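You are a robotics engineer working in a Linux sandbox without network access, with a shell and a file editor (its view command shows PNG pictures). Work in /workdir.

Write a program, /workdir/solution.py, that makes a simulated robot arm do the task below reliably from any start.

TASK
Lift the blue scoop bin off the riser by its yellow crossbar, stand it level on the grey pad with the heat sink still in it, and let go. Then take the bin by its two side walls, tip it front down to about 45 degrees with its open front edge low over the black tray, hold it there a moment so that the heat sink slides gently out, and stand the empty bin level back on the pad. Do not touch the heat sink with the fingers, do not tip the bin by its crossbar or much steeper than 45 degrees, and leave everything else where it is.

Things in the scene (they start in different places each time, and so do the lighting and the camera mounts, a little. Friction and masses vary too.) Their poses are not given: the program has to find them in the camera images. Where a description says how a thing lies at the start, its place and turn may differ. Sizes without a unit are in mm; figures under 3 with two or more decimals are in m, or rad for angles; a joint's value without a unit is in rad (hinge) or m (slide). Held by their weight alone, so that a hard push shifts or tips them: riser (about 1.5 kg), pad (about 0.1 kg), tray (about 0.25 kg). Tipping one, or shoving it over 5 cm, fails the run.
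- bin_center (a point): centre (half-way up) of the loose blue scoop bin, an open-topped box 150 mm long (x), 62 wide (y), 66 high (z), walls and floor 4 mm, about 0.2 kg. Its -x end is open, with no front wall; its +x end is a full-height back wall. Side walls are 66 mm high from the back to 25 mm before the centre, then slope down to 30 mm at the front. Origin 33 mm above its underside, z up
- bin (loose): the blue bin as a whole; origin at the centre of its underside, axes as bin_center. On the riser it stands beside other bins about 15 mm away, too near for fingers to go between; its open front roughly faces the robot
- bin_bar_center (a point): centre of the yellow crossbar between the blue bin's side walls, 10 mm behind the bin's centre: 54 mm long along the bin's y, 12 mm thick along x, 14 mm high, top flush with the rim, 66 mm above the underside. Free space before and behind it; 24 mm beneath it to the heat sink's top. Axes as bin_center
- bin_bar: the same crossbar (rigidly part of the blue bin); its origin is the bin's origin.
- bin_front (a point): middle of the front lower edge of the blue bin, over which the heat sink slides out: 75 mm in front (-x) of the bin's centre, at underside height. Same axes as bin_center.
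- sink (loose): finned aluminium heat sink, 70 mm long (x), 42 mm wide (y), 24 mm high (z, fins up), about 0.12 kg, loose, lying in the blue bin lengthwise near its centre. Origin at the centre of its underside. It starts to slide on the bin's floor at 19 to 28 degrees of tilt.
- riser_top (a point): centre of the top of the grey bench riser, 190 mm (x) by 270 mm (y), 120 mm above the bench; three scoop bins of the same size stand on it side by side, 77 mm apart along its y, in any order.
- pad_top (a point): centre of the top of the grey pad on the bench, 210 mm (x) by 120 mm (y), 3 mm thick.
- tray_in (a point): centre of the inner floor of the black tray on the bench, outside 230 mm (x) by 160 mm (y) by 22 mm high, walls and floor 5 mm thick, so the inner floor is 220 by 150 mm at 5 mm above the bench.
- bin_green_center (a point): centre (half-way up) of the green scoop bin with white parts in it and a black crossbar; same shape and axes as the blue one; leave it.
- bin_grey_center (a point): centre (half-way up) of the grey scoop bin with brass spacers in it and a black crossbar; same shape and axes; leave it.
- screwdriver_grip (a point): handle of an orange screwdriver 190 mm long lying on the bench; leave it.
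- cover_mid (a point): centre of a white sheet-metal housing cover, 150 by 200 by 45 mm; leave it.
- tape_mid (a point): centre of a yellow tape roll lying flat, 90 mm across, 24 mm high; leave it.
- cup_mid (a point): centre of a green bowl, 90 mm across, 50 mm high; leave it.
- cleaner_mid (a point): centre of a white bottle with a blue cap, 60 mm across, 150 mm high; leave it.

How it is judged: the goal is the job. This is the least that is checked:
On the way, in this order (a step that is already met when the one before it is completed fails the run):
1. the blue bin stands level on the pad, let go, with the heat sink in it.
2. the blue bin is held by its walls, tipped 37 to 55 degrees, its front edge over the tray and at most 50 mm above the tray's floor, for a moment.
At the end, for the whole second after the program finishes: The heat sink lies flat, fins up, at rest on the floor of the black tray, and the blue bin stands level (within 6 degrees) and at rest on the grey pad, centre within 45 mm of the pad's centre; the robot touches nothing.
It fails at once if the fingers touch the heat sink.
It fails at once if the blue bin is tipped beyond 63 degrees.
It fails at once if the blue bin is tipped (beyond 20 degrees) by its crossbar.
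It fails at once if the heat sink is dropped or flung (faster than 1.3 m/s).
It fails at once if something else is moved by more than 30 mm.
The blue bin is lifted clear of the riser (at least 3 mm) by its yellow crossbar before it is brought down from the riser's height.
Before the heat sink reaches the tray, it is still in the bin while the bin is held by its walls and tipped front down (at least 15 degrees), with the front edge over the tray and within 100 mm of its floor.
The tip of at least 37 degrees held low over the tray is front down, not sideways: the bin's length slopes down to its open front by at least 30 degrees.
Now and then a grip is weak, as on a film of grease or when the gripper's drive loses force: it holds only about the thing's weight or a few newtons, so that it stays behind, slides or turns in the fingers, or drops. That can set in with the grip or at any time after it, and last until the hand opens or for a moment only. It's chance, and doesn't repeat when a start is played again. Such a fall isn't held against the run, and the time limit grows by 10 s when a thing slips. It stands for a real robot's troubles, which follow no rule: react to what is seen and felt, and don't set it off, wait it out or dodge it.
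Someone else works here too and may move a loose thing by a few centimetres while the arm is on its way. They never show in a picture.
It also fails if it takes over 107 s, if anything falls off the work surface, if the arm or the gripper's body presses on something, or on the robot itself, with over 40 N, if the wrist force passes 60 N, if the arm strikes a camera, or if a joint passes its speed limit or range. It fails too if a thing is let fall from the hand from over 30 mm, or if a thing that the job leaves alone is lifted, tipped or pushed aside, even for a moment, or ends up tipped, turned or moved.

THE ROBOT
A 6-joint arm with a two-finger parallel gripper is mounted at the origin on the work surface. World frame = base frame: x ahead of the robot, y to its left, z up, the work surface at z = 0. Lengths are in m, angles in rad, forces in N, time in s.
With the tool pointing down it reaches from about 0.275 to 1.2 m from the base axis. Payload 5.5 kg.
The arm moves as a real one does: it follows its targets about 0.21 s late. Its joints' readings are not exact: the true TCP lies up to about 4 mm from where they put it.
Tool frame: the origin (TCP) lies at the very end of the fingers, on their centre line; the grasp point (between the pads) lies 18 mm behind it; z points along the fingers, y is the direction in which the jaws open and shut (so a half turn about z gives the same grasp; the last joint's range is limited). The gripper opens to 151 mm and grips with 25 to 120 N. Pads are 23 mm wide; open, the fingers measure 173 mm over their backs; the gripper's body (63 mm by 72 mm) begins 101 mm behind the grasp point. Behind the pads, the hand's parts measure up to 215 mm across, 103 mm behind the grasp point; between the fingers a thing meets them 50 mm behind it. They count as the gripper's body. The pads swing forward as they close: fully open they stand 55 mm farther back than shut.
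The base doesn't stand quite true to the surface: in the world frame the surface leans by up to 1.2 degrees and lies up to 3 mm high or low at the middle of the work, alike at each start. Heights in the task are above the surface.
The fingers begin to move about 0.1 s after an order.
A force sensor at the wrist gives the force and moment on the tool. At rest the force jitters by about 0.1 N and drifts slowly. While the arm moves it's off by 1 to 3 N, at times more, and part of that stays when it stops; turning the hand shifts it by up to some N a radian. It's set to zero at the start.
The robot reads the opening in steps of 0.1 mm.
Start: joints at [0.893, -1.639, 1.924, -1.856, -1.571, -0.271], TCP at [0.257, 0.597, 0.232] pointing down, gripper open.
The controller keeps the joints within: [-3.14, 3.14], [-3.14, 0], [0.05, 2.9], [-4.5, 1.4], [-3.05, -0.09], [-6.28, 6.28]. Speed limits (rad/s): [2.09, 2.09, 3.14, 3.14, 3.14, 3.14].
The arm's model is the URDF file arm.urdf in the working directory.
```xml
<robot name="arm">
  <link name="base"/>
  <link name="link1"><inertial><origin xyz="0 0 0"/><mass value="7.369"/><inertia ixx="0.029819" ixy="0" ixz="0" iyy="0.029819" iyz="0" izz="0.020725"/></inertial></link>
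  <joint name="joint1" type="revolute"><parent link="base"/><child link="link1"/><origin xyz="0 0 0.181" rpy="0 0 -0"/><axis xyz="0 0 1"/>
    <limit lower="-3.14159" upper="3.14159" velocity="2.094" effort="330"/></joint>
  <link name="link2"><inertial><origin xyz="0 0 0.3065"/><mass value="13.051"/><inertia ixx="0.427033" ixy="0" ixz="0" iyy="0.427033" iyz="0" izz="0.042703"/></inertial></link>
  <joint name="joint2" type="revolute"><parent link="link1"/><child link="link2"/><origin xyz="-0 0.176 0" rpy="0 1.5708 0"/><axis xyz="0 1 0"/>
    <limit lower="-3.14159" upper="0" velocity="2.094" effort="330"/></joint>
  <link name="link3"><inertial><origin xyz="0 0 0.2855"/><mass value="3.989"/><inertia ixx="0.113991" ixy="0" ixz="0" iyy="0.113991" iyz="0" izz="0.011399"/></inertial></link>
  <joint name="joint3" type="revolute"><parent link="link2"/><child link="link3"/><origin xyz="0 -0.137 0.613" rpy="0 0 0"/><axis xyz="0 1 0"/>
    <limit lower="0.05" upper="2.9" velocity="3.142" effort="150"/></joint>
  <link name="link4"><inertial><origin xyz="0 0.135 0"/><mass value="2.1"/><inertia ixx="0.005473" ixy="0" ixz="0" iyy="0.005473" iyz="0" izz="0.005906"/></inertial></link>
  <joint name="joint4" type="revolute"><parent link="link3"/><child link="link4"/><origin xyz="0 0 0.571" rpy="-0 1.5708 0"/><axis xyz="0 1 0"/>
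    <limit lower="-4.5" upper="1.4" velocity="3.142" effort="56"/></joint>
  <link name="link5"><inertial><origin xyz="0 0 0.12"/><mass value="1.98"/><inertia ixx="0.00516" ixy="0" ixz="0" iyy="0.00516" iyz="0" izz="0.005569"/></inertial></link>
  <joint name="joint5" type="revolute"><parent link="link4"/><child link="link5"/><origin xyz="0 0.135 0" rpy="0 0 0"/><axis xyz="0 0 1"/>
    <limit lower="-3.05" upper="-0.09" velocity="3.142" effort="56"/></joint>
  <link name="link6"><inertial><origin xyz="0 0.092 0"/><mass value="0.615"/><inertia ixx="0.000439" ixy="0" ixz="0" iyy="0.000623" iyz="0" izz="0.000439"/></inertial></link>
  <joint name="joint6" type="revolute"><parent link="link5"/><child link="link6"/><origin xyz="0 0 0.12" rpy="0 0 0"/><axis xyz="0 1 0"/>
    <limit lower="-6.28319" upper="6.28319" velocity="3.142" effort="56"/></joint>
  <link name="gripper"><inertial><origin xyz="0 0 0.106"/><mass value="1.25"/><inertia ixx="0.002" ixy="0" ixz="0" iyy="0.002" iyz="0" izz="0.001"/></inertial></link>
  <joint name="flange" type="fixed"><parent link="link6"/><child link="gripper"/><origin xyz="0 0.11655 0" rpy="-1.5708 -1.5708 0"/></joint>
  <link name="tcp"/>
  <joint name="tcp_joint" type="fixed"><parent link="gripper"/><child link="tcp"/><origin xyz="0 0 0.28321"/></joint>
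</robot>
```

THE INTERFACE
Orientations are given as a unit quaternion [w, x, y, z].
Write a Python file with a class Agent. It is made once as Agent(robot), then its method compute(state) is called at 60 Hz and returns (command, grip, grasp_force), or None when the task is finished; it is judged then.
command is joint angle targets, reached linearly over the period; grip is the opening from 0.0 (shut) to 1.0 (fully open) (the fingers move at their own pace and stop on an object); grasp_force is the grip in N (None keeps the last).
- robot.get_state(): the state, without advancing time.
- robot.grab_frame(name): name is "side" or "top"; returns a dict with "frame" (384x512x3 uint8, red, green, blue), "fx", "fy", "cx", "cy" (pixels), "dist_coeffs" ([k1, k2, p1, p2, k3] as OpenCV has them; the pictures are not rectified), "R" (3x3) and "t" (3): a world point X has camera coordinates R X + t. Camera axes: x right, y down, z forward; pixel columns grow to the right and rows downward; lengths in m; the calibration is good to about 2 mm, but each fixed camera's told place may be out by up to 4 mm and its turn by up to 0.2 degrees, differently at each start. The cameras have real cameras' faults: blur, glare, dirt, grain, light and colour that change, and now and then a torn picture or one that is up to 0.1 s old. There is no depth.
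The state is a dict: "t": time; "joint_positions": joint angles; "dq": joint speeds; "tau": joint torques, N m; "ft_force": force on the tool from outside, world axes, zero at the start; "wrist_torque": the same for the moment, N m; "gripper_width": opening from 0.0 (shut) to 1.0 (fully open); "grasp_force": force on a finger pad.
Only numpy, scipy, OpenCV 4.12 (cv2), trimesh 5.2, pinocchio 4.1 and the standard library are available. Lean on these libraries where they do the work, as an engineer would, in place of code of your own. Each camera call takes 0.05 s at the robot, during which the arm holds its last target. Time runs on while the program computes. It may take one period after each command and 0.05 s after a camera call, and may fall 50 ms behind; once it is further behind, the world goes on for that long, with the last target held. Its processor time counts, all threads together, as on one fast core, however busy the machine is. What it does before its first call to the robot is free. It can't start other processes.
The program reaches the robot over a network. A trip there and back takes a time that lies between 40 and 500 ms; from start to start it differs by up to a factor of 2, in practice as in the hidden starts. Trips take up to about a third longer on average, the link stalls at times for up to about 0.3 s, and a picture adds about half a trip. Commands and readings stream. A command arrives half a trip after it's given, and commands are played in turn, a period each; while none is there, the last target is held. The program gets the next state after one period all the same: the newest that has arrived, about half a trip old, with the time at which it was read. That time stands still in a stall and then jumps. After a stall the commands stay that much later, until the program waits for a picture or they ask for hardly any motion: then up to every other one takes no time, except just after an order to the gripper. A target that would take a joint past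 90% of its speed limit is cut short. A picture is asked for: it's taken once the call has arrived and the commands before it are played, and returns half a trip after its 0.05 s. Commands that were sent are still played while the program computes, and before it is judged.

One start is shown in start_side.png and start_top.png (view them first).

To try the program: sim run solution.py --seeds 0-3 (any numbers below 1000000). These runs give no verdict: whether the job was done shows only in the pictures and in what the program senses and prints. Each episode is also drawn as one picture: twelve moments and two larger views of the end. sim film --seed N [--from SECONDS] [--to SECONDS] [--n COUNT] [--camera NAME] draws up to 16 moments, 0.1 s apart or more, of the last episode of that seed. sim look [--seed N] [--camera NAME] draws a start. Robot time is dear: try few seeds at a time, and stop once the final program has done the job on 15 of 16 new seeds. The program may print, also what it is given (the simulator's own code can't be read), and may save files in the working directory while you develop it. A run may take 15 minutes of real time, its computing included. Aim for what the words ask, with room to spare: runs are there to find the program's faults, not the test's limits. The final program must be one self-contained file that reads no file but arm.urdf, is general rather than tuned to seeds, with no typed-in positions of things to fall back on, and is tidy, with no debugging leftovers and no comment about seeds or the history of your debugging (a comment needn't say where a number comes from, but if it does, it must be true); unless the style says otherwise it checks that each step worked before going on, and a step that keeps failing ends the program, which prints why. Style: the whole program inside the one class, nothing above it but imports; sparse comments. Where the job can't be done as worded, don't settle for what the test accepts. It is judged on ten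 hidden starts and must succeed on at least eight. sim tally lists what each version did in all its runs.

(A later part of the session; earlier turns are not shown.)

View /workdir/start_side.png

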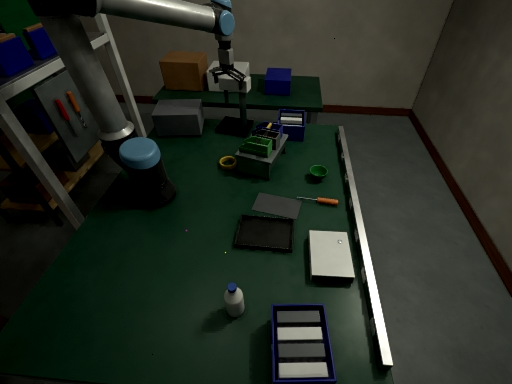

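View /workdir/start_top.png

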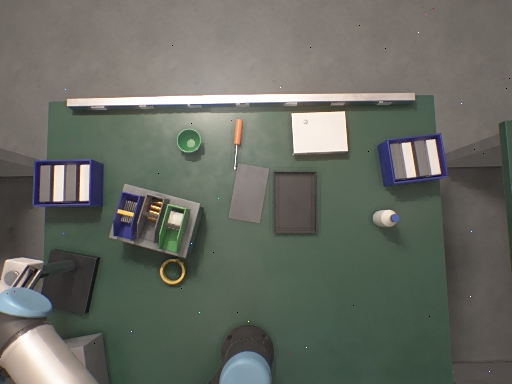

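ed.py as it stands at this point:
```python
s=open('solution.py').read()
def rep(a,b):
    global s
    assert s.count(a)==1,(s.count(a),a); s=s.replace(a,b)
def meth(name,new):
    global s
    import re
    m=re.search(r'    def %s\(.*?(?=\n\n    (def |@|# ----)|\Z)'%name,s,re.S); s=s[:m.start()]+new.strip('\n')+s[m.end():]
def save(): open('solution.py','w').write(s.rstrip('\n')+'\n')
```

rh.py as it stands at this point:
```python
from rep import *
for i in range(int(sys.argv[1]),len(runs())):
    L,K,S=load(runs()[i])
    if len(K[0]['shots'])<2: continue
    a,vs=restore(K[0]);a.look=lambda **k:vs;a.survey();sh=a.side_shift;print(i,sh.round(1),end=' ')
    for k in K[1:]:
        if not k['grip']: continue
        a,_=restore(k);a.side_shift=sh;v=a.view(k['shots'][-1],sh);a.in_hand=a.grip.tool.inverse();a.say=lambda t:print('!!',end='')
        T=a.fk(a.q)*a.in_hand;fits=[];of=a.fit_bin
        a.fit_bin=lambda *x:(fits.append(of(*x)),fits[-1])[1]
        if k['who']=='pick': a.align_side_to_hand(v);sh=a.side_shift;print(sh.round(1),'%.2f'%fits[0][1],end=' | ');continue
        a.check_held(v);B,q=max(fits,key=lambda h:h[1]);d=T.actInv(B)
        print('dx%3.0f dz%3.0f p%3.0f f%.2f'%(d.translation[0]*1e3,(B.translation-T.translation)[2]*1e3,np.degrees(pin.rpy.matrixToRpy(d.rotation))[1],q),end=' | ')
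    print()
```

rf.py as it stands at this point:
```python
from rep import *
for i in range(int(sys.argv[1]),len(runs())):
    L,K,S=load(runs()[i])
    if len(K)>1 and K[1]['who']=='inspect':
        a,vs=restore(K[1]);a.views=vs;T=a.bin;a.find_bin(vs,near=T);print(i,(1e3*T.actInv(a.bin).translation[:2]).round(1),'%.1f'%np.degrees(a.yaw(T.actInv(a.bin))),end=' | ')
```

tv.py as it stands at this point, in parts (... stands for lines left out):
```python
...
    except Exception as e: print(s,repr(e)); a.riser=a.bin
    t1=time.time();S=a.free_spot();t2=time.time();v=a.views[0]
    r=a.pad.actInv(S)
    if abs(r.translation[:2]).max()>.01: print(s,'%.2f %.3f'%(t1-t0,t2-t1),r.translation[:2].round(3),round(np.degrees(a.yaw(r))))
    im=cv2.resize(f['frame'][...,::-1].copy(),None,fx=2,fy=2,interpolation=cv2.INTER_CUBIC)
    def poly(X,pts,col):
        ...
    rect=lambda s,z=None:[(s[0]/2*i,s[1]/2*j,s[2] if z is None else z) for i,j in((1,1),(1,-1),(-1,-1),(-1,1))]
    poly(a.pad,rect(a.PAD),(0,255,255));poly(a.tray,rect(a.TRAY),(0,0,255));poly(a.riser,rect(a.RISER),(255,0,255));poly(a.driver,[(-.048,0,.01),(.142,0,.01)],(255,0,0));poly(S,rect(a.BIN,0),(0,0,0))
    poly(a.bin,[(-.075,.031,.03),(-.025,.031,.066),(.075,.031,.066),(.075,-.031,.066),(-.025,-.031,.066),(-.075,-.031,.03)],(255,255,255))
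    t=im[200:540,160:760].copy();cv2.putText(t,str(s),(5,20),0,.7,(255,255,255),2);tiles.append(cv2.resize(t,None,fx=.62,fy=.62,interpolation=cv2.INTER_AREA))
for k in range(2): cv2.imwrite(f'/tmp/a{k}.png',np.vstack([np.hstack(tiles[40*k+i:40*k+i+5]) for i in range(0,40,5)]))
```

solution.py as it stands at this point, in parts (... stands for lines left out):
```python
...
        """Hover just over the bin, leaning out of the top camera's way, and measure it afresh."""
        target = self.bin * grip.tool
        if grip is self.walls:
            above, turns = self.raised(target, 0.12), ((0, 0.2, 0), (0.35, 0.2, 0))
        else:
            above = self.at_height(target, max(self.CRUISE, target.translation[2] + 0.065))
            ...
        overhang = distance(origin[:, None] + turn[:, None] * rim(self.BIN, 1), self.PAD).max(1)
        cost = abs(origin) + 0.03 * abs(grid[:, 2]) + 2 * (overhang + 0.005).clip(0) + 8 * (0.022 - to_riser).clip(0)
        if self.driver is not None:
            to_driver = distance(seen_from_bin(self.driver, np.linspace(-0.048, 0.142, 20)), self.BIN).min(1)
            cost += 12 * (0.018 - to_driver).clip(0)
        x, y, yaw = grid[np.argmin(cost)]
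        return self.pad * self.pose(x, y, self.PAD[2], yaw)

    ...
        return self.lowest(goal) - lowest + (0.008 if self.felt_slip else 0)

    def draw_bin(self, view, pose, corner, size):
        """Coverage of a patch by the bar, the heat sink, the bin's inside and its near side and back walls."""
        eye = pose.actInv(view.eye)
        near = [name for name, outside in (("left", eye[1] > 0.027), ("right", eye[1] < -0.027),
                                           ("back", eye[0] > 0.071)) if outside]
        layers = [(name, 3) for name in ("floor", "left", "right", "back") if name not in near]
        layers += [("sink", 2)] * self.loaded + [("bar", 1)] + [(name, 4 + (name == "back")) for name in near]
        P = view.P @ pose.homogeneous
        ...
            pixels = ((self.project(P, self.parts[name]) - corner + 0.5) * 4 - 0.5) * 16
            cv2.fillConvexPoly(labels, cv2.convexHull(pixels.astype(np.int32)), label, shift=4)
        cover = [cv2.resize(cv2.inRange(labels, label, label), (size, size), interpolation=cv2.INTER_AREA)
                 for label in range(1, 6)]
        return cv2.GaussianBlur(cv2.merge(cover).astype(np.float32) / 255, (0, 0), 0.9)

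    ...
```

```bash
cd /workdir; python - <<'E'
from ed import *
rep("((0, 0.2, 0), (0.35, 0.2, 0))","((0, 0.2, 0), (0.35, 0.2, 0), (0.6, 0.3, 0))")
rep("""            to_driver = distance(seen_from_bin(self.driver, np.linspace(-0.048, 0.142, 20)), self.BIN).min(1)
            cost += 12 * (0.018 - to_driver).clip(0)
""","""            driver = seen_from_bin(self.driver, np.linspace(-0.048, 0.142, 20))
            to_handle = distance(driver[:, :10], (0.04, self.walls.gap + 0.022)).min(1) - 0.013
            cost += 12 * (0.018 - np.minimum(distance(driver, self.BIN).min(1), to_handle)).clip(0)
""")
rep('''[(name, 3) for name in ("floor", "left", "right", "back") if name not in near]''','''[("floor", 6)] + [(name, 3) for name in ("left", "right", "back") if name not in near]''')
rep("range(1, 6)]","range(1, 7)]")
rep("the bar, the heat sink, the bin's inside and its near side and back walls.","the bar, the heat sink, and the bin's differently lit walls and floor.")
save()
E
python rh.py 2; python rf.py 2; for s in $(seq 200 359); do p=$(sim look --seed $s --camera top | awk '{print $2}'); mv $p looks/top_$s.png; done
python - <<'E'
s=open('/workdir/tv.py').read()
s=s.replace("if abs(r.translation[:2]).max()>.01: print(s,'%.2f %.3f'%(t1-t0,t2-t1),r.translation[:2].round(3),round(np.degrees(a.yaw(r))))","""dp=abs(a.placed(S.actInv(a.driver),[(x,0,0) for x in np.linspace(-.048,.142,40)])[:,:2])-np.array(a.BIN[:2])/2;cl=np.linalg.norm(dp.clip(0),axis=1).min()
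    if cl<.016 or not a.sink_in_bin(): print(s,'%.2f %.3f'%(t1-t0,t2-t1),r.translation[:2].round(3),round(np.degrees(a.yaw(r))),'clear %.0f'%(cl*1e3),a.sink_in_bin())""").replace("t=im[200:540,160:760]","t=im[200:560,160:780]").replace("fx=.62,fy=.62","fx=.6,fy=.6")
open('/workdir/tv.py','w').write(s)
E
echo; OMP_NUM_THREADS=1 python tv.py 0; OMP_NUM_THREADS=1 python tv.py 280; mv /tmp/a0.png /tmp/a2.png; mv /tmp/a1.png /tmp/a3.png; OMP_NUM_THREADS=1 python tv.py 200
```

View /tmp/a0.png

View /tmp/a1.png

View /tmp/a2.png

View /tmp/a3.png

```text
2 [ 1.  -0.8] dx -4 dz -9 p  0 f0.92 | [0.7 0.5] 0.92 | dx -6 dz -4 p -3 f0.90 | dx -4 dz -2 p -0 f0.96 | dx -2 dz -2 p  0 f0.94 | 
3 [-1.7 -0.8] dx  3 dz-12 p  0 f0.95 | 
4 [ 1.7 -0.4] dx -6 dz -7 p -0 f0.96 | [ 1.3 -0.1] 0.88 | dx -1 dz -5 p  0 f0.85 | dx -1 dz -0 p  1 f0.94 | dx -1 dz -5 p  0 f0.95 | 
5 [ 1.  -0.7] dx -1 dz -5 p  0 f0.69 | [1.1 0.5] 0.76 | dx -4 dz -6 p  5 f0.77 | dx -1 dz  1 p -0 f0.96 | dx -2 dz -4 p  2 f0.70 | 
6 [-1.7 -0.8] dx  3 dz-10 p  0 f0.94 | dx  4 dz-10 p  0 f0.94 | [-2.7 -0.4] 0.83 | dx  5 dz -1 p -5 f0.78 | dx -4 dz -7 p -1 f0.89 | dx  3 dz -2 p -6 f0.91 | 
7 [-0.8 -1.1] dx  1 dz-14 p  0 f0.90 | [-1.3  0.5] 0.77 | dx -1 dz -1 p -5 f0.87 | dx -1 dz -2 p -1 f0.94 | dx  2 dz -1 p -4 f0.86 | 
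8 [ 1.  -0.7] dx -1 dz -4 p  0 f0.72 | [1.3 0.2] 0.76 | dx -4 dz -8 p  5 f0.72 | dx -1 dz -1 p -1 f0.95 | dx  2 dz -7 p -0 f0.79 | 
9 [-1.8 -0. ] dx 12 dz -9 p  0 f0.65 | dx 15 dz-11 p  0 f0.65 | [-0.9 -0.1] 0.79 | dx -6 dz -3 p -6 f0.76 | dx-10 dz -8 p -1 f0.98 | dx  1 dz -0 p -4 f0.79 | 
10 [ 1.4 -0.5] dx -6 dz -8 p  0 f0.97 | [1.3 0.8] 0.93 | dx -2 dz -5 p -1 f0.92 | dx -3 dz -2 p -0 f0.99 | dx -2 dz -3 p -1 f0.96 | 
11 [0.1 1.4] dx  0 dz -3 p  0 f0.95 | dx -0 dz -4 p  0 f0.96 | [0.1 1.4] 0.87 | dx -5 dz -4 p -0 f0.87 | dx -2 dz -3 p -1 f0.97 | dx  1 dz -1 p  0 f0.91 | 
12 [-0.4  0.2] dx  2 dz -8 p  0 f0.95 | [-0.2  1.2] 0.87 | dx -3 dz -2 p -1 f0.92 | !!dx-24 dz-38 p 20 f0.97 | !!dx-19 dz-38 p 17 f0.97 | [-0.   1.5] 0.91 | dx -3 dz -2 p -1 f0.95 | dx -2 dz -2 p  0 f0.98 | dx -1 dz -2 p  2 f0.92 | 
13 [-0.8  1.7] dx  1 dz -6 p  0 f0.93 | dx  1 dz -6 p  0 f0.97 | [-1.   1.4] 0.91 | !!dx  5 dz-39 p-13 f0.87 | !!dx -3 dz-41 p -6 f0.97 | !!dx  7 dz-38 p-14 f0.91 | 
14 [-1.5 -0.5] dx  0 dz-15 p  0 f0.97 | [-1.3 -0.9] 0.92 | dx -5 dz -0 p -4 f0.91 | dx  5 dz  7 p  0 f0.97 | [-1.  -0.9] 0.90 | dx -5 dz -1 p -1 f0.92 | dx -5 dz -2 p -0 f0.97 | dx  1 dz -2 p  0 f0.94 | 
15 [-0. -0.] [0.7 1. ] 0.85 | dx -5 dz -4 p -2 f0.81 | dx -6 dz -4 p -1 f0.96 | dx -5 dz -4 p -1 f0.94 | 
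2 [ 0.3 -0.2] 1.0 | 3 [ 0.2 -0.9] 0.9 | 4 [0.1 0.4] 1.6 | 5 [ 0.1 -1.1] 0.5 | 6 [ 0. -0.] 0.0 | 7 [-1.2 -0.8] -2.6 | 8 [0.1 1. ] 0.9 | 9 [-0.1  0.1] 0.1 | 10 [0. 0.] 0.0 | 11 [-0.1  1.1] 0.5 | 12 [ 0.3 -0.4] -0.1 | 13 [-0.1  1.1] 0.2 | 14 [-0.   0.4] 0.3 | 15 [0.4 0.9] -0.0 | 
23 0.36 0.019 [0.015 0.027] 0 clear 15 True
36 0.34 0.017 [-0.018 -0.024] -25 clear 16 True
301 GiveUp('the bin, the pad and the tray cannot all be seen')
Traceback (most recent call last):
  File "/workdir/tv.py", line 16, in <module>
    dp=abs(a.placed(S.actInv(a.driver),[(x,0,0) for x in np.linspace(-.048,.142,40)])[:,:2])-np.array(a.BIN[:2])/2;cl=np.linalg.norm(dp.clip(0),axis=1).min()
                    ~~~~~~~~^^^^^^^^^^
Boost.Python.ArgumentError: Python argument types in
    SE3.actInv(SE3, NoneType)
did not match C++ signature:
    actInv(pinocchio::SE3Tpl<double, 0> {lvalue} self, pinocchio::InertiaTpl<double, 0> inertia)
    actInv(pinocchio::SE3Tpl<double, 0> {lvalue} self, pinocchio::ForceTpl<double, 0> force)
    actInv(pinocchio::SE3Tpl<double, 0> {lvalue} self, pinocchio::MotionTpl<double, 0> motion)
    actInv(pinocchio::SE3Tpl<double, 0> {lvalue} self, pinocchio::SE3Tpl<double, 0> M)
    actInv(pinocchio::SE3Tpl<double, 0> {lvalue} self, Eigen::Matrix<double, 3, 1, 0, 3, 1> point)
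```

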